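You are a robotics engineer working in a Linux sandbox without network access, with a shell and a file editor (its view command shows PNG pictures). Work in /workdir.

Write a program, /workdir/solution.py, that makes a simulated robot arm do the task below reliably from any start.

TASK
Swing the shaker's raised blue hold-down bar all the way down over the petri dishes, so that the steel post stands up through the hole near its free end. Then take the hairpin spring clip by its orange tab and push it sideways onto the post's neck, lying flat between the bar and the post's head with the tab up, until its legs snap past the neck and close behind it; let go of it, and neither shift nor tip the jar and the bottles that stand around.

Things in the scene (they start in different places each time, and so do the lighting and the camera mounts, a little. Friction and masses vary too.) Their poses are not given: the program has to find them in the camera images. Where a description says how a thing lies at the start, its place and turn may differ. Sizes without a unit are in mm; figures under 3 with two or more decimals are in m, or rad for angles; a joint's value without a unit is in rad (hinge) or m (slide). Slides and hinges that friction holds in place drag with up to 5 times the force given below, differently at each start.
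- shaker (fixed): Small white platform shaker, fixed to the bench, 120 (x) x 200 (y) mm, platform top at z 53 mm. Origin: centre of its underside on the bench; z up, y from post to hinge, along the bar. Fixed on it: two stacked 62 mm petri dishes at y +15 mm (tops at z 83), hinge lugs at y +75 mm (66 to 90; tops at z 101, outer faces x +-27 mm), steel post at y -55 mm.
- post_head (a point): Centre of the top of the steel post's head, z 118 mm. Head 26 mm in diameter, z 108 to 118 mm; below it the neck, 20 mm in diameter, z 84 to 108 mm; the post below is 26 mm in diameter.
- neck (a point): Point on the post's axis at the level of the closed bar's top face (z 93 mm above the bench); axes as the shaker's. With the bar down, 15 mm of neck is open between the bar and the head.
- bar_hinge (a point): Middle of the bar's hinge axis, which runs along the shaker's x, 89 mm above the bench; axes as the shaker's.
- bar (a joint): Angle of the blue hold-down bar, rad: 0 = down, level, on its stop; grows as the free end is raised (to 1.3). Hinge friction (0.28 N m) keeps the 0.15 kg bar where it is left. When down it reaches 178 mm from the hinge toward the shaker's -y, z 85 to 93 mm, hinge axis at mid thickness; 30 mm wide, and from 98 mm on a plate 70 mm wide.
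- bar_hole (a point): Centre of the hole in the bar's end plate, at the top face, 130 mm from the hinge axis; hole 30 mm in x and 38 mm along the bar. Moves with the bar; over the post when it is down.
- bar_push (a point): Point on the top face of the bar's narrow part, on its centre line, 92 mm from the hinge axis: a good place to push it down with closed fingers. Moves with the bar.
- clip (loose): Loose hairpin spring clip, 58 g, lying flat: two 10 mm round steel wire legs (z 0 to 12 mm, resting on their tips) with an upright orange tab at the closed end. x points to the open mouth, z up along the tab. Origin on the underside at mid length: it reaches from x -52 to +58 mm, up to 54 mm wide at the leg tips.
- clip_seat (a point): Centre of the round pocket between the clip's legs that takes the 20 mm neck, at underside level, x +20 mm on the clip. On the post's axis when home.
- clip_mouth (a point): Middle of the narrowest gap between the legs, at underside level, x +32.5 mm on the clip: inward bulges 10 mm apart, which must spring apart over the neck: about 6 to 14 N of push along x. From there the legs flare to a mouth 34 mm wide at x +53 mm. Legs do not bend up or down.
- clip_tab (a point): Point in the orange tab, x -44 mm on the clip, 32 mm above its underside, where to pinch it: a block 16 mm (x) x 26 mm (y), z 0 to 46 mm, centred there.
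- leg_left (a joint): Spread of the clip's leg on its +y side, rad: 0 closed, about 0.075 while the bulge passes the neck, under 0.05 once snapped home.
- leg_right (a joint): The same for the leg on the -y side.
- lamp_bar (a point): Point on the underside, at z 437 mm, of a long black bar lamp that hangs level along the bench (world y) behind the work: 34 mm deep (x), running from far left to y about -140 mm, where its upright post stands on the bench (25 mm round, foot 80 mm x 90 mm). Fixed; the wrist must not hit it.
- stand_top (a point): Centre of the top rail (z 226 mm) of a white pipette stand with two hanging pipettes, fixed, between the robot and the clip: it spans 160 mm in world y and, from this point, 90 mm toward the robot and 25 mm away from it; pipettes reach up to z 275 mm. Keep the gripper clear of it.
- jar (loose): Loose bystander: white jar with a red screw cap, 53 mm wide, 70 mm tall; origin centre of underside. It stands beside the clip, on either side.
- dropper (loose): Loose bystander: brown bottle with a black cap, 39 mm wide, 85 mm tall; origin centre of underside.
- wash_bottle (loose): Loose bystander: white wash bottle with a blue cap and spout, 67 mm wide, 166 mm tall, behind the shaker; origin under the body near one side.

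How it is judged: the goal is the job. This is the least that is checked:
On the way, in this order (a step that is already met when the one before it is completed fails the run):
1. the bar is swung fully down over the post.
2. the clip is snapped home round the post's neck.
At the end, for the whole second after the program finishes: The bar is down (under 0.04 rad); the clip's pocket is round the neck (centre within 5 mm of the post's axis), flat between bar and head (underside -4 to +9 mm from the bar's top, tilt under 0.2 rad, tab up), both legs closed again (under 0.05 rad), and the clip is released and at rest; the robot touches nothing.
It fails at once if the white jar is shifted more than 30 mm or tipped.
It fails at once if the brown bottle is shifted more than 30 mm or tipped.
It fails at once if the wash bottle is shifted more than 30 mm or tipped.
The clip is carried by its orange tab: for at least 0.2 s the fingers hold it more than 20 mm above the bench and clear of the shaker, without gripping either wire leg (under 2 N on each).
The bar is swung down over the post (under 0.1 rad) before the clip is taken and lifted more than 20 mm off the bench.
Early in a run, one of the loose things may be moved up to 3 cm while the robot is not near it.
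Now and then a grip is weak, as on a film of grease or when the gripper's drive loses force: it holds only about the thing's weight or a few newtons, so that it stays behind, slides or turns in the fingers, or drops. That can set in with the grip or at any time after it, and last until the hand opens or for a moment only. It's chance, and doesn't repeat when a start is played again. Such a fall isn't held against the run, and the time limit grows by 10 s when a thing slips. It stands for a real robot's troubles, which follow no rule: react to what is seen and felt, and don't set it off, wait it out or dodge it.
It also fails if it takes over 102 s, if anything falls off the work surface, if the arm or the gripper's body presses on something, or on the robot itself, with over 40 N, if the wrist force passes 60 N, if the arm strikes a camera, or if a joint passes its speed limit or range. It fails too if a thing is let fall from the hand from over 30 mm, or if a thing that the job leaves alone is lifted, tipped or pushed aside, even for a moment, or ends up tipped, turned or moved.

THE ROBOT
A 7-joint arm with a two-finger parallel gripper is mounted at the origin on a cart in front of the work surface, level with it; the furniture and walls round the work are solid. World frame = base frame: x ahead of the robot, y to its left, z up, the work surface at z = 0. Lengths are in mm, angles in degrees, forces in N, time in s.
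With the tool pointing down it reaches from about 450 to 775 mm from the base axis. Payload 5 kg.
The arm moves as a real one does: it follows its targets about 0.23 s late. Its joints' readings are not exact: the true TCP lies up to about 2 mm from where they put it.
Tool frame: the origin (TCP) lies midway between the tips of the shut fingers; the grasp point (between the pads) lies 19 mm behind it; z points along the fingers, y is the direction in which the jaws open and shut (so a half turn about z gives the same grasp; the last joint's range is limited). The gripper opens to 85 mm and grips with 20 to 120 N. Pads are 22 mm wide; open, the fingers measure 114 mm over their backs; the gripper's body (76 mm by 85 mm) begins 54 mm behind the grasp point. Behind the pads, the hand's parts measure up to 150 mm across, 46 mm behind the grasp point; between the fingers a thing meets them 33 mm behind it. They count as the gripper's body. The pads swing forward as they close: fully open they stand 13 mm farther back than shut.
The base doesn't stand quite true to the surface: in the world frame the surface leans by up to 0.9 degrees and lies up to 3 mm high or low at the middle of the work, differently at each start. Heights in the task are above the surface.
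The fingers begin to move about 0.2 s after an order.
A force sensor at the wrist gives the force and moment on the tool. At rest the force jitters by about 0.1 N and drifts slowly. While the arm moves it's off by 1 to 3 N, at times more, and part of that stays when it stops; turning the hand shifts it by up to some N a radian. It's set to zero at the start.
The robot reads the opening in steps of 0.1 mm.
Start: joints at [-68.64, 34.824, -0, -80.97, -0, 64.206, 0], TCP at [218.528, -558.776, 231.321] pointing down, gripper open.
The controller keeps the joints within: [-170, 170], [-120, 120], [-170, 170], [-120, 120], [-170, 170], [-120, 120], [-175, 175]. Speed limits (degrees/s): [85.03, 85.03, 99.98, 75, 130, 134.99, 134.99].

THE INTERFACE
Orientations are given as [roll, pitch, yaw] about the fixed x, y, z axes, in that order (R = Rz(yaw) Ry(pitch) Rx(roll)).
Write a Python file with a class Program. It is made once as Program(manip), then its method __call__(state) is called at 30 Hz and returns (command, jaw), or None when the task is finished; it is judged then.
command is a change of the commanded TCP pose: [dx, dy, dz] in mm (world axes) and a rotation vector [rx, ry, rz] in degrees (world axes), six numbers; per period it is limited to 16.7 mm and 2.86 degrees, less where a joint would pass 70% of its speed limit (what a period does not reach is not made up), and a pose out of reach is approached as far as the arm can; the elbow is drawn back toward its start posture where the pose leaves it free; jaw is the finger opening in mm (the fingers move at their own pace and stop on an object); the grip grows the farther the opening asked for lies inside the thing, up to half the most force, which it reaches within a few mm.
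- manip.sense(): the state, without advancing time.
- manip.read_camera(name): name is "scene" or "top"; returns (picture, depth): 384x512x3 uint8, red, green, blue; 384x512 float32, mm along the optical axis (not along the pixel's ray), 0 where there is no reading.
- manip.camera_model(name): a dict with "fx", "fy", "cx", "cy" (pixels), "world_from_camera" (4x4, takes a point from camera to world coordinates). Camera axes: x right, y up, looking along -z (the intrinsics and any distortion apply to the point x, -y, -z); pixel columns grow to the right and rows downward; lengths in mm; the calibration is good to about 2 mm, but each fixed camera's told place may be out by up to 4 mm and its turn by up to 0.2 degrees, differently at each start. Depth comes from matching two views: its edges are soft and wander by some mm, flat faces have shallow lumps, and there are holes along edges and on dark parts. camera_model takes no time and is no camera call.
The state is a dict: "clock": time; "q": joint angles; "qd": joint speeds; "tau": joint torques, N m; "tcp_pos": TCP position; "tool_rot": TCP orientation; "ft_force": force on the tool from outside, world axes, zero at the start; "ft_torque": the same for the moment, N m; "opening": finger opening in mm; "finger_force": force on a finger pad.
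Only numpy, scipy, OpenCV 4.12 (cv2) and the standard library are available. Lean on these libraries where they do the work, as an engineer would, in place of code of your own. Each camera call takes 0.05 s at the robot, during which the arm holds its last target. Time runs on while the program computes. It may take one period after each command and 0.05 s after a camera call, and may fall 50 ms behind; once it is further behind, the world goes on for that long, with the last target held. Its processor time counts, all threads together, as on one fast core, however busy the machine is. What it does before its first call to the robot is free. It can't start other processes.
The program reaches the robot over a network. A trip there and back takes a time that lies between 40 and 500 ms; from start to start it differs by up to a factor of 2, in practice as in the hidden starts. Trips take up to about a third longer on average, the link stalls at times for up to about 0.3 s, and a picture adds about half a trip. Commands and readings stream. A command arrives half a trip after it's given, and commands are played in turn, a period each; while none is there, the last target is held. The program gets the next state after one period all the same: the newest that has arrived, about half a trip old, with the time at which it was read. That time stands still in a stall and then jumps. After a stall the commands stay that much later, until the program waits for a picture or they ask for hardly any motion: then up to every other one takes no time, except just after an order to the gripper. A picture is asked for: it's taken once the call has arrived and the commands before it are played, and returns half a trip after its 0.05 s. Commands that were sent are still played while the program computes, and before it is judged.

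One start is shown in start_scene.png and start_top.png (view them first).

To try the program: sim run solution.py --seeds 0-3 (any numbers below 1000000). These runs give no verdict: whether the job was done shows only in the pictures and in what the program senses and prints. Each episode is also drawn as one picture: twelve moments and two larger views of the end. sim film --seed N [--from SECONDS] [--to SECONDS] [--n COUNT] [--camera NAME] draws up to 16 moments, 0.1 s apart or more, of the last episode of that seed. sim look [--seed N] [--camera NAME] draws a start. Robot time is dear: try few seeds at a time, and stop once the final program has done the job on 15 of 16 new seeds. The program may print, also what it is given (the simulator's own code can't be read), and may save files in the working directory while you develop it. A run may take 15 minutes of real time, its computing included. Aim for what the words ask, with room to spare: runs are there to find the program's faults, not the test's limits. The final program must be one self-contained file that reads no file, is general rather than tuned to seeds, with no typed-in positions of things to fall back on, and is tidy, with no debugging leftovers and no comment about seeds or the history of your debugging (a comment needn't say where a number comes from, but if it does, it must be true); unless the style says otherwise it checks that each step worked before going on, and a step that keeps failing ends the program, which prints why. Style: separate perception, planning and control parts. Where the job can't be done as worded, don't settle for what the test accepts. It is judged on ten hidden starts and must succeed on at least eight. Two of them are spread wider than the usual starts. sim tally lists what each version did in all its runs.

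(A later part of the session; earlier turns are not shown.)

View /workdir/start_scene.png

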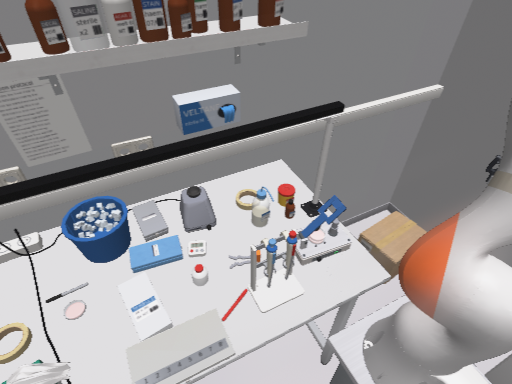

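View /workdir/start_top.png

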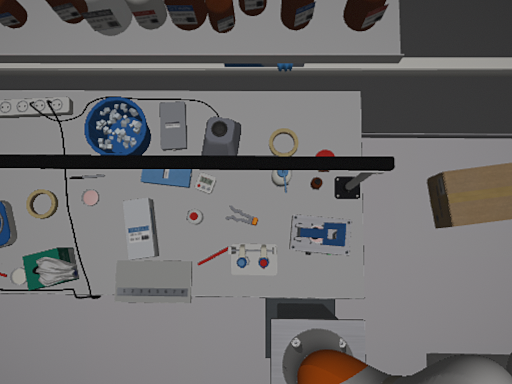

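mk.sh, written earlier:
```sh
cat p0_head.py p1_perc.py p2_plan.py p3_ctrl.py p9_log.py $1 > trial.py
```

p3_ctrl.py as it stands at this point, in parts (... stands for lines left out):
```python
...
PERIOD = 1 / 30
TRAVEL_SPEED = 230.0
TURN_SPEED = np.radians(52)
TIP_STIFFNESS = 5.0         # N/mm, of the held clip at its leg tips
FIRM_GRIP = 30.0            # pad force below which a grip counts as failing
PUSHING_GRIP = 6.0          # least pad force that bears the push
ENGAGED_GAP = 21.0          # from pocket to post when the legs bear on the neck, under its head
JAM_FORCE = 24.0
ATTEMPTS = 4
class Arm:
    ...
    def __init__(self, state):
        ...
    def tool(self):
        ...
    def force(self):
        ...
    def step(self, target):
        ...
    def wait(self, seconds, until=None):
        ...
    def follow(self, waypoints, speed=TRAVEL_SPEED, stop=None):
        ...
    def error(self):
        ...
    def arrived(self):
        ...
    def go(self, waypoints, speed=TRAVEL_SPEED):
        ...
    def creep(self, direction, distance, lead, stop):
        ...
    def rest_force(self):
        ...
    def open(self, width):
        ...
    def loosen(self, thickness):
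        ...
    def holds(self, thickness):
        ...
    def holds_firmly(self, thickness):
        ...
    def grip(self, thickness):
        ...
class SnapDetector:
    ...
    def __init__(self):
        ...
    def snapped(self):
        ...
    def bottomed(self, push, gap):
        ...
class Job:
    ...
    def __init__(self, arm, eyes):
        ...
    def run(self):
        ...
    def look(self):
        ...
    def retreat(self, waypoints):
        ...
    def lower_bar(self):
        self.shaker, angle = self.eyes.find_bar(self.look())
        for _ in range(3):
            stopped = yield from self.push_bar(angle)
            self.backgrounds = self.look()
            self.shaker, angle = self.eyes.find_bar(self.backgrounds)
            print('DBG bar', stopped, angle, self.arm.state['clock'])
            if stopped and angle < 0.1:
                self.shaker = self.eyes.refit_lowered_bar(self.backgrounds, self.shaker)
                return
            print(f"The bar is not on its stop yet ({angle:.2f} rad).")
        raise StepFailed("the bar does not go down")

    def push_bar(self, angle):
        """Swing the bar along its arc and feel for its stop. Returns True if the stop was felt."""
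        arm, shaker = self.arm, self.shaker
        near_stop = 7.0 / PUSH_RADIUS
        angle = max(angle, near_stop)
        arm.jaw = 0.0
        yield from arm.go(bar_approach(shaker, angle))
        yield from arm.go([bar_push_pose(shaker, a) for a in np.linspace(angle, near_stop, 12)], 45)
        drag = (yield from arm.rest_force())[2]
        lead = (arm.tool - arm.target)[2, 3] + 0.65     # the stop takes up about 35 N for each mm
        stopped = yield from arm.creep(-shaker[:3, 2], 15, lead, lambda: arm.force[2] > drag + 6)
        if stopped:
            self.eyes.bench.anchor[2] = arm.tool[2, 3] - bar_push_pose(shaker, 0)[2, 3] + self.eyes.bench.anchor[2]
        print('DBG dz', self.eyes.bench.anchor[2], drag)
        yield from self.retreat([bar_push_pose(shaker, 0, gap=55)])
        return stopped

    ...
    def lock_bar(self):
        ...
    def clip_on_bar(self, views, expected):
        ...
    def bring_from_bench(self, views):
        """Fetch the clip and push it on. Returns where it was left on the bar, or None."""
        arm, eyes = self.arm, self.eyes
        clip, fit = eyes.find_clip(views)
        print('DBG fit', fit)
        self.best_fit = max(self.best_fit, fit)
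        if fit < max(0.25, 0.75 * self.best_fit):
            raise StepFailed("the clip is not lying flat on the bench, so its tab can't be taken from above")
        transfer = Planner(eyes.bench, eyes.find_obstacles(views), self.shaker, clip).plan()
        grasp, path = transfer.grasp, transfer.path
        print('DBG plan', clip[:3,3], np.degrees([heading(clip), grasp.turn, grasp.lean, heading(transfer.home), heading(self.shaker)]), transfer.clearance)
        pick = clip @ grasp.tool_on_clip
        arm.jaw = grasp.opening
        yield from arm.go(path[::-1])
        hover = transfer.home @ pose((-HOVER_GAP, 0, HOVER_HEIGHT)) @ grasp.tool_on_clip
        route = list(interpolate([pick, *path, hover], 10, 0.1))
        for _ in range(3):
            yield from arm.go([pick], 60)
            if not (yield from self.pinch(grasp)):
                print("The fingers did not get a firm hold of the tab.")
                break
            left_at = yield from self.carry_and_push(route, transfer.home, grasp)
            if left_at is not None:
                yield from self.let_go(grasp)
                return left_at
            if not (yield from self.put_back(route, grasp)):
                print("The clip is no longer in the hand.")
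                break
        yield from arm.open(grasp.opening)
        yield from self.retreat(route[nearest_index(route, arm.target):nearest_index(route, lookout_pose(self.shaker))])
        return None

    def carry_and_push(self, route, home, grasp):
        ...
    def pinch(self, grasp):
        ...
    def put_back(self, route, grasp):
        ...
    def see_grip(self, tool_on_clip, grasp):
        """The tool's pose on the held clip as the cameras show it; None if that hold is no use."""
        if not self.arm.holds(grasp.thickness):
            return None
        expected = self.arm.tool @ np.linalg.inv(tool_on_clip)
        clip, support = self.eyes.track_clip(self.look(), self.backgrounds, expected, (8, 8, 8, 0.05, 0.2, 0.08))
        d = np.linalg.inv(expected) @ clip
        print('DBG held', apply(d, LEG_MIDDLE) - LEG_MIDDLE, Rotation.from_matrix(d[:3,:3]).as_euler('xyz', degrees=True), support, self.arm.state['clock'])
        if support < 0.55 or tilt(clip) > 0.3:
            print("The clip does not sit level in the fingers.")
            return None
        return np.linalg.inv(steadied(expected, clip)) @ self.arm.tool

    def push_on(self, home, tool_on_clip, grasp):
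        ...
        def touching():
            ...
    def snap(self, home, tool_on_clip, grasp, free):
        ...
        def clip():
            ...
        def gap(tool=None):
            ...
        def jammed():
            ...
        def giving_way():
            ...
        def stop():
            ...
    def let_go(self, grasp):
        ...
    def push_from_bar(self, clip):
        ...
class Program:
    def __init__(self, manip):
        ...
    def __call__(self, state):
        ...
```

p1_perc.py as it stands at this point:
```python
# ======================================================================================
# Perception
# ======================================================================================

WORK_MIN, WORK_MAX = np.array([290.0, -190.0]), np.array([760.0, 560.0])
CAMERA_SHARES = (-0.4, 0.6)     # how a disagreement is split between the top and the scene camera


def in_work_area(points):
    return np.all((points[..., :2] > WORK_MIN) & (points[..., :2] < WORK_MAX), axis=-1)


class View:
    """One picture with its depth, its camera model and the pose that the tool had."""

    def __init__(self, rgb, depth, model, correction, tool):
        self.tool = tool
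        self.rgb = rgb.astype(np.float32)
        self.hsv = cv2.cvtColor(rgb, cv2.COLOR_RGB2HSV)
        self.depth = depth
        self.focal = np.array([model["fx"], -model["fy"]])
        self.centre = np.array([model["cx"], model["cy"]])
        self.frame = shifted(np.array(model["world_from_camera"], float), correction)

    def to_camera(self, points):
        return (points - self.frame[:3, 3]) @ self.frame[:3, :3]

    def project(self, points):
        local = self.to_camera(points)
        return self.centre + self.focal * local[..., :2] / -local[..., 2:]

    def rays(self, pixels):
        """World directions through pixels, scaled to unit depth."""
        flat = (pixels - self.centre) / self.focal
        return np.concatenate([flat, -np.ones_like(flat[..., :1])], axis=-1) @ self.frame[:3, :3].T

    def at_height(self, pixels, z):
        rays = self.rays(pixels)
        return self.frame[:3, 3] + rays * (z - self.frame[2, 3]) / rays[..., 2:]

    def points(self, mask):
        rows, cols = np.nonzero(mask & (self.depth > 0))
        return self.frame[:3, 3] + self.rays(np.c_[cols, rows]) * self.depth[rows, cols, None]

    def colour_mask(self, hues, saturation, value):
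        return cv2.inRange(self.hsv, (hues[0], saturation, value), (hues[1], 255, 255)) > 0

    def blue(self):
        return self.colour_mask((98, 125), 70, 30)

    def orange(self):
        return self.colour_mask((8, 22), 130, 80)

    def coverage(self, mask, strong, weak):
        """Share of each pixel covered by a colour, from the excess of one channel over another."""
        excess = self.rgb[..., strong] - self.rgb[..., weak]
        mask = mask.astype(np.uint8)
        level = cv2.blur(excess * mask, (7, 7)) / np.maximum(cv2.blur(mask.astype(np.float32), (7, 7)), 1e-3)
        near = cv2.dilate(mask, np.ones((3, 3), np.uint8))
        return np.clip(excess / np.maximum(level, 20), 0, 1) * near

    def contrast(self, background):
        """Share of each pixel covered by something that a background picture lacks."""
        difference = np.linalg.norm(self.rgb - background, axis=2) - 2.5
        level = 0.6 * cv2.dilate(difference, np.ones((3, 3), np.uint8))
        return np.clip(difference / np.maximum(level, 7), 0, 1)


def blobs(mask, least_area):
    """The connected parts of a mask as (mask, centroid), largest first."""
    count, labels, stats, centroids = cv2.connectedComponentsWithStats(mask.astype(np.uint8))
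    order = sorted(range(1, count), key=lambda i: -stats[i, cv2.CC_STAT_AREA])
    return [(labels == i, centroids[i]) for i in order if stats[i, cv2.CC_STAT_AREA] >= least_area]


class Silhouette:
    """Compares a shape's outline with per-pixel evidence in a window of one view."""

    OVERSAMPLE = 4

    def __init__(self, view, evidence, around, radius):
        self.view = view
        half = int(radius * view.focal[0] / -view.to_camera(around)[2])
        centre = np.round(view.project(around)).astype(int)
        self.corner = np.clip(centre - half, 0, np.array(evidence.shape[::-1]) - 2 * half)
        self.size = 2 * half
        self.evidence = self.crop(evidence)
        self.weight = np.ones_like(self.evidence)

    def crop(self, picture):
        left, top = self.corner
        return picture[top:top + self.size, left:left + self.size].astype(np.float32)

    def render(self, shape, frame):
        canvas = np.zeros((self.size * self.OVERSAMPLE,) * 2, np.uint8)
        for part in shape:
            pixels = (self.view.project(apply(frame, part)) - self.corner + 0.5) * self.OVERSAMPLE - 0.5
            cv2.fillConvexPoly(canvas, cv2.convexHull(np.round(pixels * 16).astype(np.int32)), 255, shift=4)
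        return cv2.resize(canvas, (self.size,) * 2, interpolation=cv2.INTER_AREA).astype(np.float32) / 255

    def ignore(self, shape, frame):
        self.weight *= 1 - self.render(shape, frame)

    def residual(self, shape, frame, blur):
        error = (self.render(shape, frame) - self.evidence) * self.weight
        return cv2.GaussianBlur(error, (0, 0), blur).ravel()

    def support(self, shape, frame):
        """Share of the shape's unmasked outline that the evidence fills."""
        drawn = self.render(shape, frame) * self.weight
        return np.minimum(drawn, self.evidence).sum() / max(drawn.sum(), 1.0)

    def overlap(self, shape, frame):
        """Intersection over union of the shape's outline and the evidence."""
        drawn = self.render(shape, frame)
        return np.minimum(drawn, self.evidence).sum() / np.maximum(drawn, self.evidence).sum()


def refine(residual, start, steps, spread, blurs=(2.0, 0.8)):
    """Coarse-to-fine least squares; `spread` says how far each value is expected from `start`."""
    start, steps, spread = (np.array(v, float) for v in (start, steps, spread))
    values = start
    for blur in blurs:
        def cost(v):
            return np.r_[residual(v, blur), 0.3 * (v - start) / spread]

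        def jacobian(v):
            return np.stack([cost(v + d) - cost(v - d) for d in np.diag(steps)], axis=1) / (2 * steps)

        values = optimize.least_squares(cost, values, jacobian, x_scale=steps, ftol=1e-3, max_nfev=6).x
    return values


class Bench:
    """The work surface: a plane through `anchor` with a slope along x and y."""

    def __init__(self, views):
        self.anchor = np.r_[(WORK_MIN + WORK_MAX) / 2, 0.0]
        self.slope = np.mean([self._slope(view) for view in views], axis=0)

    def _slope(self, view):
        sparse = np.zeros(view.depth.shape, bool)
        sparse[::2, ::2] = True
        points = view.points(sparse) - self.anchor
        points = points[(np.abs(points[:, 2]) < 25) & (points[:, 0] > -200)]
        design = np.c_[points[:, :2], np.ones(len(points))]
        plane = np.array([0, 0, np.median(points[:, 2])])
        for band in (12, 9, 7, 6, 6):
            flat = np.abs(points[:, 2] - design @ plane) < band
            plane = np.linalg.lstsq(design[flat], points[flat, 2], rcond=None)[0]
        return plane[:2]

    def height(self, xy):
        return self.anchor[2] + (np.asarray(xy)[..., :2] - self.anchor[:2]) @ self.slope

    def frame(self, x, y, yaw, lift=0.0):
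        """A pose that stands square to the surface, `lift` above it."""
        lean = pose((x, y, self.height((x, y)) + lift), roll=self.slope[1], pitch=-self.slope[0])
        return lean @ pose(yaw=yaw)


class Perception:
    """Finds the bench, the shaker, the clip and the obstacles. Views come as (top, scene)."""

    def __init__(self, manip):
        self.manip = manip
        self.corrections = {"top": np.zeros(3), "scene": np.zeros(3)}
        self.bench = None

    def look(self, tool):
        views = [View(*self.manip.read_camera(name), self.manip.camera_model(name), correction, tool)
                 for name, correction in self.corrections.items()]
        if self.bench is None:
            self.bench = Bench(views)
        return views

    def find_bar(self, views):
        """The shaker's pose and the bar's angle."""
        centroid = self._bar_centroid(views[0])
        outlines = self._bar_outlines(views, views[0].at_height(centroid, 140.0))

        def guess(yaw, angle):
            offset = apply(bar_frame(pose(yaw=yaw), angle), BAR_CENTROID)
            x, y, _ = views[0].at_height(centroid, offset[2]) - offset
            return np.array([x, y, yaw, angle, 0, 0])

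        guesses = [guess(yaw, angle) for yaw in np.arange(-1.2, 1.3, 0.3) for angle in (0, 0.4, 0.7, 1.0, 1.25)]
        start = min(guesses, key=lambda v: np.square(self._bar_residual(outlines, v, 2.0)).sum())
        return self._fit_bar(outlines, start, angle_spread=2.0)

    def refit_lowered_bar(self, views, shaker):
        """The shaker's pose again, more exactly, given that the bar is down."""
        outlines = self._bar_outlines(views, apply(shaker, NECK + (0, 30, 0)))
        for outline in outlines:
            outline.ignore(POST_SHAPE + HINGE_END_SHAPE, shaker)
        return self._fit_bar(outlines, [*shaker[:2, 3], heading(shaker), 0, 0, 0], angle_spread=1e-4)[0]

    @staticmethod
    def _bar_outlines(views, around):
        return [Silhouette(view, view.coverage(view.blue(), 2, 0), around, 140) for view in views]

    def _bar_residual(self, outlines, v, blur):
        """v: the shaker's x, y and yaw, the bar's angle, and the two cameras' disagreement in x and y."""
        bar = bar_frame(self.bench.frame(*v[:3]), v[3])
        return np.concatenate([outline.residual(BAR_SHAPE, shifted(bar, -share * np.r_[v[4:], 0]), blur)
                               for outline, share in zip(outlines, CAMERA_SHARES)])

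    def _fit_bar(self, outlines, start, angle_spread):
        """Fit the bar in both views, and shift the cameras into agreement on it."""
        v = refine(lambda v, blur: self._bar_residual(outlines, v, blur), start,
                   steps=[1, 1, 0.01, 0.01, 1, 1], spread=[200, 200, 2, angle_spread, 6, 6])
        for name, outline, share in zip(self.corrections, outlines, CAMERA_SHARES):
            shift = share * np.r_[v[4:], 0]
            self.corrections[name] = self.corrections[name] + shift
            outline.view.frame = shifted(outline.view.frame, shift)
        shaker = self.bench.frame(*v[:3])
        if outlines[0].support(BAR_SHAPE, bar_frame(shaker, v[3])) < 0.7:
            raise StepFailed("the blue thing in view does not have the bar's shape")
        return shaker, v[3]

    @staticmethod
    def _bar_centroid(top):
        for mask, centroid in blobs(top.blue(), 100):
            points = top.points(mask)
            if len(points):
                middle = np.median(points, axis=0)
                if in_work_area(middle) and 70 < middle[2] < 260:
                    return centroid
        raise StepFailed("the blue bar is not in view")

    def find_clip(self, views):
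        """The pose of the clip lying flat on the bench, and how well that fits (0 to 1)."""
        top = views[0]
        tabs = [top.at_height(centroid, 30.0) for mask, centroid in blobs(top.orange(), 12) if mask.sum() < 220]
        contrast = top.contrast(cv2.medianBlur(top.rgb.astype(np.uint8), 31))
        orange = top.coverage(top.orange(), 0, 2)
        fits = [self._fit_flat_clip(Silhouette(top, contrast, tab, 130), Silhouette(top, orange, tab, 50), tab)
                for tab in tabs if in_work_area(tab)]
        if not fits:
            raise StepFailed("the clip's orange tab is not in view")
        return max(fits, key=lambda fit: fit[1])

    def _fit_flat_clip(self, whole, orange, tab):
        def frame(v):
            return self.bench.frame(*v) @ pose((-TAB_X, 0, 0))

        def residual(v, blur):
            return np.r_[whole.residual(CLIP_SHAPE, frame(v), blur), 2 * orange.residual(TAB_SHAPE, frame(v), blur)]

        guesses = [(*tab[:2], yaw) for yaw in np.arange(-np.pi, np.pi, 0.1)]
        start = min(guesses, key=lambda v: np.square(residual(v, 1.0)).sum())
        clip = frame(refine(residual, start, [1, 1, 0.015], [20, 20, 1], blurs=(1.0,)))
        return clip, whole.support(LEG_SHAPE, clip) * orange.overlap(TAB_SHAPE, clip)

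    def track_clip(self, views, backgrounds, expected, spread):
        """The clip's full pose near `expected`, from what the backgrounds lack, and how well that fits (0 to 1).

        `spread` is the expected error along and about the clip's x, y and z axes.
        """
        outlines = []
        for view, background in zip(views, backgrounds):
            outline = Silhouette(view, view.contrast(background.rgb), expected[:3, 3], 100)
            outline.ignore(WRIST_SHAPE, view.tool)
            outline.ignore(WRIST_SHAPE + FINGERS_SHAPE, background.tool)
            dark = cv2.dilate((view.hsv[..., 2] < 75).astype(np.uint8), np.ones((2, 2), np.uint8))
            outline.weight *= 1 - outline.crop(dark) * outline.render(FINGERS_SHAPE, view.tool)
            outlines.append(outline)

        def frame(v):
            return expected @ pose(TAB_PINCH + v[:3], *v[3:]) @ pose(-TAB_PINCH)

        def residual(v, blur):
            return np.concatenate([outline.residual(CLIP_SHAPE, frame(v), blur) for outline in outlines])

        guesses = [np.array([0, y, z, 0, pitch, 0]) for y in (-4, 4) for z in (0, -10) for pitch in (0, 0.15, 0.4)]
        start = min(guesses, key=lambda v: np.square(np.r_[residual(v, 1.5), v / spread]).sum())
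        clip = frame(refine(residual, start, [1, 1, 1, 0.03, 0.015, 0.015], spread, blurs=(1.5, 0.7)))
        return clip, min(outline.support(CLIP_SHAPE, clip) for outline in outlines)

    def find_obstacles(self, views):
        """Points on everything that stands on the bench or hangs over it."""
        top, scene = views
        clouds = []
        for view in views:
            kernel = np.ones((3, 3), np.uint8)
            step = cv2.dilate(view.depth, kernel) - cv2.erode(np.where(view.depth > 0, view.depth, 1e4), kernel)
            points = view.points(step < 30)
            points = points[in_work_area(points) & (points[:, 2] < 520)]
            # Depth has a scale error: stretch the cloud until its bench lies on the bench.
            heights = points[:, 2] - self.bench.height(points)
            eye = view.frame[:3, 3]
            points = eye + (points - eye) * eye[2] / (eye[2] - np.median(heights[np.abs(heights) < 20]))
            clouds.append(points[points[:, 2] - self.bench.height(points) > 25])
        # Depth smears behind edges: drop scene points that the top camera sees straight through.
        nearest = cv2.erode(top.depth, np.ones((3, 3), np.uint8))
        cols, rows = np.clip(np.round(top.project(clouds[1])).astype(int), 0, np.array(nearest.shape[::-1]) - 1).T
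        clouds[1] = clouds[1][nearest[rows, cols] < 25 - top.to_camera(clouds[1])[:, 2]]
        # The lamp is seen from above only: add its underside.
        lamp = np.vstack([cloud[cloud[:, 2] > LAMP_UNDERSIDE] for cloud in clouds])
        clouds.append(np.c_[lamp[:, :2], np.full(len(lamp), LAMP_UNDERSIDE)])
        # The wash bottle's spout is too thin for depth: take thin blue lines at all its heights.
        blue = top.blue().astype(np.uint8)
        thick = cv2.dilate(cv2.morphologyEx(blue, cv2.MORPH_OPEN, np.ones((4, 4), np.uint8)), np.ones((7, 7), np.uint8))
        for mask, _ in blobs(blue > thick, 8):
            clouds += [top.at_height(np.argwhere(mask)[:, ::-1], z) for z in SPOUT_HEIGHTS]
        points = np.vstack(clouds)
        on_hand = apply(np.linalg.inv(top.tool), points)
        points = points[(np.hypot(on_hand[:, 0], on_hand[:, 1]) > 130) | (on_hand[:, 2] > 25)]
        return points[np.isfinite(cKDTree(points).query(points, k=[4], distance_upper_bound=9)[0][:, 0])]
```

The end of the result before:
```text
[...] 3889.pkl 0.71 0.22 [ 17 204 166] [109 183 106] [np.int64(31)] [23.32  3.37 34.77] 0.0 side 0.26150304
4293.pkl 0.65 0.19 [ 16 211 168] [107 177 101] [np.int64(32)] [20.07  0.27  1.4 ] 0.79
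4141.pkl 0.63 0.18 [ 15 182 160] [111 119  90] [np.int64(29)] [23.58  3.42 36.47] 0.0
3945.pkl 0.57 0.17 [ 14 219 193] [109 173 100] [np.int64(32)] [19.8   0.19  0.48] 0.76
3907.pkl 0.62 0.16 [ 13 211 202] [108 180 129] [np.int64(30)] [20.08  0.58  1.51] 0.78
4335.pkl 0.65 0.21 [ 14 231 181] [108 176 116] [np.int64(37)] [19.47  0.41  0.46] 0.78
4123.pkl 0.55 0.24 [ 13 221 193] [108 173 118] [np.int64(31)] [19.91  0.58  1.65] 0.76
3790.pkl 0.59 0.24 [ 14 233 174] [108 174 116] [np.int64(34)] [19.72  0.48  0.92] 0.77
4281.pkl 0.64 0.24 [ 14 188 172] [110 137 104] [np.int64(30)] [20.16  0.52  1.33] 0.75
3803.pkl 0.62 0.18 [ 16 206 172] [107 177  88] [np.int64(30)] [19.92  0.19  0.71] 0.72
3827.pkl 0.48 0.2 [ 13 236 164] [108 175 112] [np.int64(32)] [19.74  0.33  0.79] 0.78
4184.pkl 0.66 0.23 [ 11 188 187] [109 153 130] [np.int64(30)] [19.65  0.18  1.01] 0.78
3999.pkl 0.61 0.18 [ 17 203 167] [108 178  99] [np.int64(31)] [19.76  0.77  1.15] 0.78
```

```bash
cd /workdir; sed -i 's/colour_mask((8, 22), 130, 80)/colour_mask((7, 23), 130, 80)/' p1_perc.py; sed -i 's/max(0.25, 0.75 \* self.best_fit)/max(0.2, 0.65 * self.best_fit)/' p3_ctrl.py
cat > inj.py <<'E'

_snap = Job.snap
def snap(self, home, toc, grasp, free):
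    d = 17 if round(self.eyes.manip.camera_model('top')['world_from_camera'][0][3]*10) == 4123 else -8
    now = post_on_clip(self.shaker, self.arm.target @ np.linalg.inv(toc))[0] - SEAT_X
    d = 11 if d > 0 else d
    yield from self.arm.creep(home[:3, 0], now - d, 5, lambda: False)
    return self.arm.tool @ np.linalg.inv(toc)
Job.snap = snap
E
sh mk.sh inj.py; sim run trial.py --seeds 0-1 | grep -v -e "DBG dz" -e "DBG bar"
cat p0_head.py p1_perc.py p2_plan.py p3_ctrl.py | grep -v -e "print('DBG" -e "^ *mark('" -e "d = np.linalg.inv(expected) @ clip" > solution.py; cat solution.py
```

```text
seed 0: ran (42.74 s, 0.6 s of it while the program computed)
  peaks (forces smoothed over 0.04 s; joint_speed as a share of its limit): {'wrist_N': 26.72, 'joint_speed': 0.49}
  printed:
    /workdir/data/r_1799222748_4123.pkl
    DBG fit 0.546662
    DBG plan [509.81 173.62   2.93] [ 17.08 -90.     0.    72.83 -17.17] 14.0
    DBG held [-0.04  0.07 -1.05] [-5.57 -0.83  0.79] 0.77635014 28.2583
    DBG touch -0.5178132777092175 33.4917
    DBG final [19.56  0.76  1.48] 0.0511297404370457 0.7736668 40.1583
    Done: the bar is down and the clip is home.
seed 1: ran (47.87 s, 0.6 s of it while the program computed)
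  peaks (forces smoothed over 0.04 s; joint_speed as a share of its limit): {'wrist_N': 33.03, 'joint_speed': 0.5}
  printed:
    /workdir/data/r_1799222748_4335.pkl
    DBG fit 0.64915025
    DBG plan [518.36 380.52   1.44] [  1.27 -90.     0.    95.99   5.99] 14.0
    DBG held [ 4.34 -2.46 -1.15] [-1.38  2.08 -0.36] 0.8189647 30.5333
    DBG touch -0.12029616413992339 35.7667
    DBG final [19.57  0.3   1.07] 0.057108686016127244 0.7856952 45.1583
    Done: the bar is down and the clip is home.
seed 0 drawn, picture: /workdir/pics/film_36_0.png
seed 1 drawn, picture: /workdir/pics/film_36_1.png
2 run
"""Swing the shaker's hold-down bar over its post and lock it with the hairpin clip.

The file has four parts: models of the things, perception, planning and control.
Lengths are in mm, forces in N, times in s and angles in rad. Poses are 4x4 matrices.
"""
import itertools
from dataclasses import dataclass

import cv2
import numpy as np
from scipy import ndimage, optimize
from scipy.spatial import cKDTree
from scipy.spatial.transform import Rotation

cv2.setNumThreads(1)


class StepFailed(Exception):
    """A step did not work; the message says why."""


# ======================================================================================
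# Models
# ======================================================================================

def pose(xyz=(0, 0, 0), roll=0.0, pitch=0.0, yaw=0.0):
    frame = np.eye(4)
    frame[:3, :3] = Rotation.from_euler("xyz", [roll, pitch, yaw]).as_matrix()
    frame[:3, 3] = xyz
    return frame


def apply(frame, points):
    return np.asarray(points, float) @ frame[:3, :3].T + frame[:3, 3]


def shifted(frame, offset):
    """The pose moved by an offset given in world axes."""
    return pose(offset) @ frame


def heading(frame):
    return np.arctan2(frame[1, 0], frame[0, 0])


def tilt(frame):
    return np.arccos(np.clip(frame[2, 2], -1, 1))


def wrap(angle):
    return (angle + np.pi) % (2 * np.pi) - np.pi


def box(xs, ys, zs):
    return np.array(list(itertools.product(xs, ys, zs)), float)


def cylinder(radius, zs, x=0.0, y=0.0):
    turns = np.linspace(0, 2 * np.pi, 16, endpoint=False)
    return np.array([[x + radius * np.cos(a), y + radius * np.sin(a), z] for a in turns for z in zs])


def capsule(start, end, radius):
    directions = np.array([d for d in itertools.product((-1, 0, 1), repeat=3) if any(d)], float)
    ball = radius * directions / np.linalg.norm(directions, axis=1, keepdims=True)
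    return np.vstack([start + ball, end + ball])


# A shape is a list of convex parts, each given by its corner points.
# Shaker frame.
HINGE = np.array([0.0, 75.0, 89.0])
NECK = np.array([0.0, -55.0, 93.0])
POST_SHAPE = [cylinder(13, (108, 118), y=NECK[1]), cylinder(10, (93, 108), y=NECK[1])]
HINGE_END_SHAPE = [box((-45, 45), (15, 130), (80, 105))]    # often hidden by the pipettes
# Bar frame: on the hinge axis, with the shaker's axes when the bar is down.
BAR_LENGTH = 178.0
BAR_SHAPE = [box(xs, ys, (-4, 4)) for xs, ys in (
    ((-15, 15), (-98, -8)), ((-35, 35), (-111, -98)), ((-35, 35), (-BAR_LENGTH, -149)),
    ((-35, -15), (-149, -111)), ((15, 35), (-149, -111)))]
BAR_CENTROID = np.array([0.0, -106.0, 0.0])
# Clip frame.
TAB_X, SEAT_X, TIP_X = -44.0, 20.0, 53.0
TAB_CENTRE = np.array([TAB_X, 0.0, 23.0])
TAB_PINCH = np.array([TAB_X, 0.0, 32.0])
LEG_MIDDLE = np.array([12.0, 0.0, 0.0])
TAB_SHAPE = [box((-52, -36), (-13, 13), (0, 46))]
LEG_LINE = np.array([[-30, 9, 5], [8, 10, 5], [20, 15, 5], [32.5, 10, 5], [TIP_X, 22, 5]])
LEG_SHAPE = [capsule(a * side, b * side, 5) for side in ([1, 1, 1], [1, -1, 1])
             for a, b in zip(LEG_LINE, LEG_LINE[1:])] + [box((-36, -26), (-13, 13), (0, 12))]
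CLIP_SHAPE = LEG_SHAPE + TAB_SHAPE
# Other things.
LAMP_UNDERSIDE = 437.0
SPOUT_HEIGHTS = (115.0, 130.0, 145.0, 160.0)
# Tool frame; generous, for masking the robot out of pictures.
WRIST_LENGTH = 300.0
FINGERS_SHAPE = [np.vstack([box((-18, 18), (-32, 32), (4,)), box((-26, 26), (-76, 76), (-60, -130))])]
WRIST_SHAPE = [cylinder(48, (-70, -175)), cylinder(58, (-170, -230)), cylinder(90, (-230, -390))]


def bar_frame(shaker, angle):
    return shaker @ pose(HINGE, roll=-angle)


# ======================================================================================
# Perception
# ======================================================================================

WORK_MIN, WORK_MAX = np.array([290.0, -190.0]), np.array([760.0, 560.0])
CAMERA_SHARES = (-0.4, 0.6)     # how a disagreement is split between the top and the scene camera


def in_work_area(points):
    return np.all((points[..., :2] > WORK_MIN) & (points[..., :2] < WORK_MAX), axis=-1)


class View:
    """One picture with its depth, its camera model and the pose that the tool had."""

    def __init__(self, rgb, depth, model, correction, tool):
        self.tool = tool
        self.rgb = rgb.astype(np.float32)
        self.hsv = cv2.cvtColor(rgb, cv2.COLOR_RGB2HSV)
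        self.depth = depth
        self.focal = np.array([model["fx"], -model["fy"]])
        self.centre = np.array([model["cx"], model["cy"]])
        self.frame = shifted(np.array(model["world_from_camera"], float), correction)

    def to_camera(self, points):
        return (points - self.frame[:3, 3]) @ self.frame[:3, :3]

    def project(self, points):
        local = self.to_camera(points)
        return self.centre + self.focal * local[..., :2] / -local[..., 2:]

    def rays(self, pixels):
        """World directions through pixels, scaled to unit depth."""
        flat = (pixels - self.centre) / self.focal
        return np.concatenate([flat, -np.ones_like(flat[..., :1])], axis=-1) @ self.frame[:3, :3].T

    def at_height(self, pixels, z):
        rays = self.rays(pixels)
        return self.frame[:3, 3] + rays * (z - self.frame[2, 3]) / rays[..., 2:]

    def points(self, mask):
        rows, cols = np.nonzero(mask & (self.depth > 0))
        return self.frame[:3, 3] + self.rays(np.c_[cols, rows]) * self.depth[rows, cols, None]

    def colour_mask(self, hues, saturation, value):
        return cv2.inRange(self.hsv, (hues[0], saturation, value), (hues[1], 255, 255)) > 0

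    def blue(self):
        return self.colour_mask((98, 125), 70, 30)

    def orange(self):
        return self.colour_mask((7, 23), 130, 80)

    def coverage(self, mask, strong, weak):
        """Share of each pixel covered by a colour, from the excess of one channel over another."""
        excess = self.rgb[..., strong] - self.rgb[..., weak]
        mask = mask.astype(np.uint8)
        level = cv2.blur(excess * mask, (7, 7)) / np.maximum(cv2.blur(mask.astype(np.float32), (7, 7)), 1e-3)
        near = cv2.dilate(mask, np.ones((3, 3), np.uint8))
        return np.clip(excess / np.maximum(level, 20), 0, 1) * near

    def contrast(self, background):
        """Share of each pixel covered by something that a background picture lacks."""
        difference = np.linalg.norm(self.rgb - background, axis=2) - 2.5
        level = 0.6 * cv2.dilate(difference, np.ones((3, 3), np.uint8))
        return np.clip(difference / np.maximum(level, 7), 0, 1)


def blobs(mask, least_area):
    """The connected parts of a mask as (mask, centroid), largest first."""
    count, labels, stats, centroids = cv2.connectedComponentsWithStats(mask.astype(np.uint8))
    order = sorted(range(1, count), key=lambda i: -stats[i, cv2.CC_STAT_AREA])
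    return [(labels == i, centroids[i]) for i in order if stats[i, cv2.CC_STAT_AREA] >= least_area]


class Silhouette:
    """Compares a shape's outline with per-pixel evidence in a window of one view."""

    OVERSAMPLE = 4

    def __init__(self, view, evidence, around, radius):
        self.view = view
        half = int(radius * view.focal[0] / -view.to_camera(around)[2])
        centre = np.round(view.project(around)).astype(int)
        self.corner = np.clip(centre - half, 0, np.array(evidence.shape[::-1]) - 2 * half)
        self.size = 2 * half
        self.evidence = self.crop(evidence)
        self.weight = np.ones_like(self.evidence)

    def crop(self, picture):
        left, top = self.corner
        return picture[top:top + self.size, left:left + self.size].astype(np.float32)

    def render(self, shape, frame):
        canvas = np.zeros((self.size * self.OVERSAMPLE,) * 2, np.uint8)
        for part in shape:
            pixels = (self.view.project(apply(frame, part)) - self.corner + 0.5) * self.OVERSAMPLE - 0.5
            cv2.fillConvexPoly(canvas, cv2.convexHull(np.round(pixels * 16).astype(np.int32)), 255, shift=4)
        return cv2.resize(canvas, (self.size,) * 2, interpolation=cv2.INTER_AREA).astype(np.float32) / 255

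    def ignore(self, shape, frame):
        self.weight *= 1 - self.render(shape, frame)

    def residual(self, shape, frame, blur):
        error = (self.render(shape, frame) - self.evidence) * self.weight
        return cv2.GaussianBlur(error, (0, 0), blur).ravel()

    def support(self, shape, frame):
        """Share of the shape's unmasked outline that the evidence fills."""
        drawn = self.render(shape, frame) * self.weight
        return np.minimum(drawn, self.evidence).sum() / max(drawn.sum(), 1.0)

    def overlap(self, shape, frame):
        """Intersection over union of the shape's outline and the evidence."""
        drawn = self.render(shape, frame)
        return np.minimum(drawn, self.evidence).sum() / np.maximum(drawn, self.evidence).sum()


def refine(residual, start, steps, spread, blurs=(2.0, 0.8)):
    """Coarse-to-fine least squares; `spread` says how far each value is expected from `start`."""
    start, steps, spread = (np.array(v, float) for v in (start, steps, spread))
    values = start
    for blur in blurs:
        def cost(v):
            return np.r_[residual(v, blur), 0.3 * (v - start) / spread]

        def jacobian(v):
            return np.stack([cost(v + d) - cost(v - d) for d in np.diag(steps)], axis=1) / (2 * steps)

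        values = optimize.least_squares(cost, values, jacobian, x_scale=steps, ftol=1e-3, max_nfev=6).x
    return values


class Bench:
    """The work surface: a plane through `anchor` with a slope along x and y."""

    def __init__(self, views):
        self.anchor = np.r_[(WORK_MIN + WORK_MAX) / 2, 0.0]
        self.slope = np.mean([self._slope(view) for view in views], axis=0)

    def _slope(self, view):
        sparse = np.zeros(view.depth.shape, bool)
        sparse[::2, ::2] = True
        points = view.points(sparse) - self.anchor
        points = points[(np.abs(points[:, 2]) < 25) & (points[:, 0] > -200)]
        design = np.c_[points[:, :2], np.ones(len(points))]
        plane = np.array([0, 0, np.median(points[:, 2])])
        for band in (12, 9, 7, 6, 6):
            flat = np.abs(points[:, 2] - design @ plane) < band
            plane = np.linalg.lstsq(design[flat], points[flat, 2], rcond=None)[0]
        return plane[:2]

    def height(self, xy):
        return self.anchor[2] + (np.asarray(xy)[..., :2] - self.anchor[:2]) @ self.slope

    def frame(self, x, y, yaw, lift=0.0):
        """A pose that stands square to the surface, `lift` above it."""
        lean = pose((x, y, self.height((x, y)) + lift), roll=self.slope[1], pitch=-self.slope[0])
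        return lean @ pose(yaw=yaw)


class Perception:
    """Finds the bench, the shaker, the clip and the obstacles. Views come as (top, scene)."""

    def __init__(self, manip):
        self.manip = manip
        self.corrections = {"top": np.zeros(3), "scene": np.zeros(3)}
        self.bench = None

    def look(self, tool):
        views = [View(*self.manip.read_camera(name), self.manip.camera_model(name), correction, tool)
                 for name, correction in self.corrections.items()]
        if self.bench is None:
            self.bench = Bench(views)
        return views

    def find_bar(self, views):
        """The shaker's pose and the bar's angle."""
        centroid = self._bar_centroid(views[0])
        outlines = self._bar_outlines(views, views[0].at_height(centroid, 140.0))

        def guess(yaw, angle):
            offset = apply(bar_frame(pose(yaw=yaw), angle), BAR_CENTROID)
            x, y, _ = views[0].at_height(centroid, offset[2]) - offset
            return np.array([x, y, yaw, angle, 0, 0])

        guesses = [guess(yaw, angle) for yaw in np.arange(-1.2, 1.3, 0.3) for angle in (0, 0.4, 0.7, 1.0, 1.25)]
        start = min(guesses, key=lambda v: np.square(self._bar_residual(outlines, v, 2.0)).sum())
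        return self._fit_bar(outlines, start, angle_spread=2.0)

    def refit_lowered_bar(self, views, shaker):
        """The shaker's pose again, more exactly, given that the bar is down."""
        outlines = self._bar_outlines(views, apply(shaker, NECK + (0, 30, 0)))
        for outline in outlines:
            outline.ignore(POST_SHAPE + HINGE_END_SHAPE, shaker)
        return self._fit_bar(outlines, [*shaker[:2, 3], heading(shaker), 0, 0, 0], angle_spread=1e-4)[0]

    @staticmethod
    def _bar_outlines(views, around):
        return [Silhouette(view, view.coverage(view.blue(), 2, 0), around, 140) for view in views]

    def _bar_residual(self, outlines, v, blur):
        """v: the shaker's x, y and yaw, the bar's angle, and the two cameras' disagreement in x and y."""
        bar = bar_frame(self.bench.frame(*v[:3]), v[3])
        return np.concatenate([outline.residual(BAR_SHAPE, shifted(bar, -share * np.r_[v[4:], 0]), blur)
                               for outline, share in zip(outlines, CAMERA_SHARES)])

    def _fit_bar(self, outlines, start, angle_spread):
        """Fit the bar in both views, and shift the cameras into agreement on it."""
        v = refine(lambda v, blur: self._bar_residual(outlines, v, blur), start,
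                   steps=[1, 1, 0.01, 0.01, 1, 1], spread=[200, 200, 2, angle_spread, 6, 6])
        for name, outline, share in zip(self.corrections, outlines, CAMERA_SHARES):
            shift = share * np.r_[v[4:], 0]
            self.corrections[name] = self.corrections[name] + shift
            outline.view.frame = shifted(outline.view.frame, shift)
        shaker = self.bench.frame(*v[:3])
        if outlines[0].support(BAR_SHAPE, bar_frame(shaker, v[3])) < 0.7:
            raise StepFailed("the blue thing in view does not have the bar's shape")
        return shaker, v[3]

    @staticmethod
    def _bar_centroid(top):
        for mask, centroid in blobs(top.blue(), 100):
< truncated lines 350-744 >
... made up: start again from where the arm is.
            self.target, waypoints, speed = self.tool, waypoints[-1:], 30.0
        raise StepFailed("the arm does not reach its target")

    def creep(self, direction, distance, lead, stop):
        """Feel along a direction. Returns True if `stop` came true.

        The target is never more than `lead` ahead of the last reading, which bounds the
        contact force however late the readings come.
        """
        start, travel = self.target, 0.0
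        for _ in range(round((3 + 1.5 * distance / lead) / PERIOD)):
            if stop():
                return True
            if travel >= distance:
                break
            reached = (self.tool - start)[:3, 3] @ direction
            travel = np.clip(reached + lead, travel, min(travel + 2.5 * lead * PERIOD, distance))
            yield from self.step(shifted(start, travel * direction))
        yield from self.wait(1.5, lambda: stop() or self.arrived())
        return stop()

    def rest_force(self):
        readings = []
        for _ in range(4):
            yield from self.step(self.target)
            readings.append(self.force)
        return np.mean(readings, axis=0)

    def open(self, width):
        self.jaw = width
        if not (yield from self.wait(2.5, lambda: self.state["opening"] > width - 1.5)):
            raise StepFailed("the fingers do not open")

    def loosen(self, thickness):
        """Ease the grip until the thing can slide in it."""
        for slack in (-0.2, 0.2, 0.6, 1.5):
            self.jaw = thickness + slack
            yield from self.wait(0.5)
            if (yield from self.wait(0.8, lambda: self.state["finger_force"] < 14)):
                return

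    def holds(self, thickness):
        return abs(self.state["opening"] - thickness) < 5

    def holds_firmly(self, thickness):
        return self.holds(thickness) and self.state["finger_force"] > FIRM_GRIP

    def grip(self, thickness):
        """Shut the fingers. Returns True if they hold something that thick firmly."""
        self.jaw = 0.0
        yield from self.wait(1.8, lambda: self.holds_firmly(thickness))
        yield from self.wait(0.15)
        return self.holds_firmly(thickness)


class SnapDetector:
    """Follows the push force: it peaks at the bulges, falls away, and rises again at the back of the pocket."""

    def __init__(self):
        self.peak = 0.0
        self.trough = None

    @property
    def snapped(self):
        return self.trough is not None

    def bottomed(self, push, gap):
        """Takes a reading; True once the neck meets the back of the pocket."""
        self.peak = max(self.peak, push)
        if self.snapped:
            self.trough = min(self.trough, push)
        elif gap < 13 and self.peak > 3 and push < 0.35 * self.peak:
            self.trough = push
        return self.snapped and gap < 4 and push > self.trough + 2


class Job:
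    """The steps of the task, each checked before the next."""

    def __init__(self, arm, eyes):
        self.arm, self.eyes = arm, eyes
        self.shaker = None
        self.backgrounds = None     # views of the lowered bar without the clip on it
        self.best_fit = 0.0         # of the clip lying flat, in this light

    def run(self):
        try:
            yield from self.lower_bar()
            yield from self.lock_bar()
            print("Done: the bar is down and the clip is home.")
        except StepFailed as failure:
            print(f"Stopped: {failure}.")

    def look(self):
        return self.eyes.look(self.arm.tool)

    def retreat(self, waypoints):
        yield from self.arm.go([*waypoints, lookout_pose(self.shaker)])

    # ---- The bar ----

    def lower_bar(self):
        self.shaker, angle = self.eyes.find_bar(self.look())
        for _ in range(3):
            stopped = yield from self.push_bar(angle)
            self.backgrounds = self.look()
            self.shaker, angle = self.eyes.find_bar(self.backgrounds)
            if stopped and angle < 0.1:
                self.shaker = self.eyes.refit_lowered_bar(self.backgrounds, self.shaker)
                return
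            print(f"The bar is not on its stop yet ({angle:.2f} rad).")
        raise StepFailed("the bar does not go down")

    def push_bar(self, angle):
        """Swing the bar along its arc and feel for its stop. Returns True if the stop was felt."""
        arm, shaker = self.arm, self.shaker
        near_stop = 7.0 / PUSH_RADIUS
        angle = max(angle, near_stop)
        arm.jaw = 0.0
        yield from arm.go(bar_approach(shaker, angle))
        yield from arm.go([bar_push_pose(shaker, a) for a in np.linspace(angle, near_stop, 12)], 45)
        drag = (yield from arm.rest_force())[2]
        lead = (arm.tool - arm.target)[2, 3] + 0.65     # the stop takes up about 35 N for each mm
        stopped = yield from arm.creep(-shaker[:3, 2], 15, lead, lambda: arm.force[2] > drag + 6)
        if stopped:
            self.eyes.bench.anchor[2] = arm.tool[2, 3] - bar_push_pose(shaker, 0)[2, 3] + self.eyes.bench.anchor[2]
        yield from self.retreat([bar_push_pose(shaker, 0, gap=55)])
        return stopped

    # ---- The clip ----

    def lock_bar(self):
        views, on_bar = self.backgrounds, None
        for attempt in range(ATTEMPTS + 1):
            clip = self.clip_on_bar(views, on_bar)
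            if clip is not None and is_home(self.shaker, clip):
                return
            if attempt == ATTEMPTS:
                break
            if clip is not None:
                print("The clip lies on the bar but is not home.")
                on_bar = yield from self.push_from_bar(clip)
            else:
                on_bar = yield from self.bring_from_bench(views)
            views = self.look()
        raise StepFailed(f"the clip is not home after {ATTEMPTS} attempts")

    def clip_on_bar(self, views, expected):
        """The clip's pose if it lies on the bar about where it was left, else None."""
        if expected is None:
            return None
        clip, support = self.eyes.track_clip(views, self.backgrounds, expected, (8, 5, 3, 0.05, 0.1, 0.15))
        return clip if support > 0.55 and tilt(clip) < 0.25 else None

    def bring_from_bench(self, views):
        """Fetch the clip and push it on. Returns where it was left on the bar, or None."""
        arm, eyes = self.arm, self.eyes
        clip, fit = eyes.find_clip(views)
        self.best_fit = max(self.best_fit, fit)
        if fit < max(0.2, 0.65 * self.best_fit):
            raise StepFailed("the clip is not lying flat on the bench, so its tab can't be taken from above")
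        transfer = Planner(eyes.bench, eyes.find_obstacles(views), self.shaker, clip).plan()
        grasp, path = transfer.grasp, transfer.path
        pick = clip @ grasp.tool_on_clip
        arm.jaw = grasp.opening
        yield from arm.go(path[::-1])
        hover = transfer.home @ pose((-HOVER_GAP, 0, HOVER_HEIGHT)) @ grasp.tool_on_clip
        route = list(interpolate([pick, *path, hover], 10, 0.1))
        for _ in range(3):
            yield from arm.go([pick], 60)
            if not (yield from self.pinch(grasp)):
                print("The fingers did not get a firm hold of the tab.")
                break
            left_at = yield from self.carry_and_push(route, transfer.home, grasp)
            if left_at is not None:
                yield from self.let_go(grasp)
                return left_at
            if not (yield from self.put_back(route, grasp)):
                print("The clip is no longer in the hand.")
                break
        yield from arm.open(grasp.opening)
        yield from self.retreat(route[nearest_index(route, arm.target):nearest_index(route, lookout_pose(self.shaker))])
        return None

    def carry_and_push(self, route, home, grasp):
        """Returns the clip's pose once it is on the post, or None with the arm back on the route."""
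        arm = self.arm
        post_y = apply(self.shaker, NECK)[1]
        # Short of the post, a failing grip is met by putting the clip back; past it, the bar is nearer.
        if (yield from arm.follow(route, stop=lambda: arm.target[1, 3] > post_y and not arm.holds_firmly(grasp.thickness))):
            print("The grip failed on the way.")
            return None
        yield from arm.go(route[-1:])
        tool_on_clip = self.see_grip(grasp.tool_on_clip, grasp)
        if tool_on_clip is None:
            return None
        left_at = yield from self.push_on(home, tool_on_clip, grasp)
        if left_at is None:
            yield from arm.go(route[-1:], 80)
        return left_at

    def pinch(self, grasp):
        """Grip the tab, opening and shutting again if the hold is weak."""
        for _ in range(3):
            if (yield from self.arm.grip(grasp.thickness)):
                return True
            if not self.arm.holds(grasp.thickness):
                break
            print("The grip is weak: taking hold again.")
            yield from self.arm.open(grasp.opening)
        return False

    def put_back(self, route, grasp):
        """Take the clip back along its route and set it down. Returns False if it is lost first."""
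        arm = self.arm
        above = shifted(route[0], (0, 0, 24))
        back = [tool for tool in route[nearest_index(route, arm.target)::-1] if tool[2, 3] > above[2, 3]]
        if not arm.holds(grasp.thickness) or (yield from arm.follow([*back, above], stop=lambda: not arm.holds(grasp.thickness))):
            return False
        yield from arm.go([above])
        if not arm.holds(grasp.thickness):
            return False
        # In a light grip, a clip that has slid squares itself on the bench.
        yield from arm.loosen(grasp.thickness)
        yield from arm.go([shifted(route[0], (0, 0, 1))], 30)
        yield from arm.open(grasp.opening)
        return True

    def see_grip(self, tool_on_clip, grasp):
        """The tool's pose on the held clip as the cameras show it; None if that hold is no use."""
        if not self.arm.holds(grasp.thickness):
            return None
        expected = self.arm.tool @ np.linalg.inv(tool_on_clip)
        clip, support = self.eyes.track_clip(self.look(), self.backgrounds, expected, (8, 8, 8, 0.05, 0.2, 0.08))
        if support < 0.55 or tilt(clip) > 0.3:
            print("The clip does not sit level in the fingers.")
            return None
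        return np.linalg.inv(steadied(expected, clip)) @ self.arm.tool

    def push_on(self, home, tool_on_clip, grasp):
        """From above the bar's end: set the height by touch and push. Returns the clip's pose, or None if it jams."""
        arm = self.arm
        up = home[:3, 2]
        free = yield from arm.rest_force()
        start = home @ pose((-START_GAP, 0, 0)) @ tool_on_clip

        def touching():
            return arm.force @ up > free @ up + 1.8

        yield from arm.follow([shifted(start, 3.5 * up)], 80)
        yield from arm.creep(-up, 10, 1.2, lambda: touching() or not arm.holds_firmly(grasp.thickness))
        if touching():
            rise = (arm.tool - start)[:3, 3] @ up + (arm.force - free) @ up / TIP_STIFFNESS
        else:
            rise = -1.2     # a weak grip lets the clip find its own height on the bar
        tool_on_clip = pose((0, 0, rise)) @ tool_on_clip
        yield from arm.follow([home @ pose((-gap, 0, 1.2)) @ tool_on_clip for gap in (START_GAP, ENGAGED_GAP + 10)], 30)
        return (yield from self.snap(home, tool_on_clip, grasp, free))

    def snap(self, home, tool_on_clip, grasp, free):
        """Push the legs past the neck. Returns the clip's pose once it is home, or None after backing off."""
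        arm = self.arm
        axis = home[:3, 0]
        detector = SnapDetector()

        def clip():
            return arm.tool @ np.linalg.inv(tool_on_clip)

        def gap(tool=None):
            tool = arm.tool if tool is None else tool
            return post_on_clip(self.shaker, tool @ np.linalg.inv(tool_on_clip))[0] - SEAT_X

        def jammed():
            return np.linalg.norm(arm.force - free) > JAM_FORCE

        def giving_way():
            return arm.state["finger_force"] < PUSHING_GRIP or arm.state["opening"] > grasp.thickness + 1.5

        def stop():
            return (detector.bottomed((free - arm.force) @ axis, gap()) or jammed() or not arm.holds(grasp.thickness)
                    or (giving_way() and gap() < ENGAGED_GAP))

        for _ in range(3):
            yield from arm.creep(axis, gap(arm.target) + 1.0, 5.0, stop)
            if detector.snapped and gap() < SEATED_GAP + 1:
                return clip()
            if jammed() or arm.state["opening"] < grasp.thickness - 5:
                break
            if giving_way():
                print("The grip is too weak for the push: taking hold again.")
                yield from arm.go([shifted(arm.target, ((arm.tool - arm.target)[:3, 3] @ axis) * axis)], 20)
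                yield from arm.open(grasp.thickness + CAGE_SLACK)
                yield from arm.grip(grasp.thickness)
                if arm.holds(grasp.thickness):
                    continue
            tool_on_clip = self.see_grip(tool_on_clip, grasp)
            if tool_on_clip is None:
                break
            if is_home(self.shaker, clip()):
                return clip()
        print("The clip does not go onto the neck.")
        yield from arm.go([shifted(arm.target, -(START_GAP + 4 - gap(arm.target)) * axis)], 25)
        return None

    def let_go(self, grasp):
        yield from self.arm.open(grasp.opening)
        yield from self.retreat([shifted(self.arm.target, (0, 0, 55))])

    def push_from_bar(self, clip):
        """Take the clip where it lies on the bar and push it the rest of the way."""
        arm, grasp = self.arm, GRASPS[0]
        home = home_pose(self.shaker, heading(clip) - heading(self.shaker))
        pick = shifted(home, (*(apply(clip, TAB_CENTRE) - apply(home, TAB_CENTRE))[:2], 0)) @ grasp.tool_on_clip
        arm.jaw = grasp.opening
        yield from arm.go([shifted(pick, (0, 0, 55))])
        yield from arm.go([pick], 60)
        if (yield from self.pinch(grasp)):
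            gap = post_on_clip(self.shaker, clip)[0] - SEAT_X
            free = yield from arm.rest_force()
            yield from arm.creep(np.sign(gap) * home[:3, 0], abs(gap), 3.0,
                                 lambda: np.linalg.norm(arm.force - free) > JAM_FORCE)
        yield from self.let_go(grasp)
        return home


class Program:
    def __init__(self, manip):
        self.eyes = Perception(manip)
        self.arm = None
        self.script = None

    def __call__(self, state):
        try:
            if self.script is None:
                self.arm = Arm(state)
                self.script = Job(self.arm, self.eyes).run()
                return next(self.script)
            return self.script.send(state)
        except StopIteration:
            return None
```

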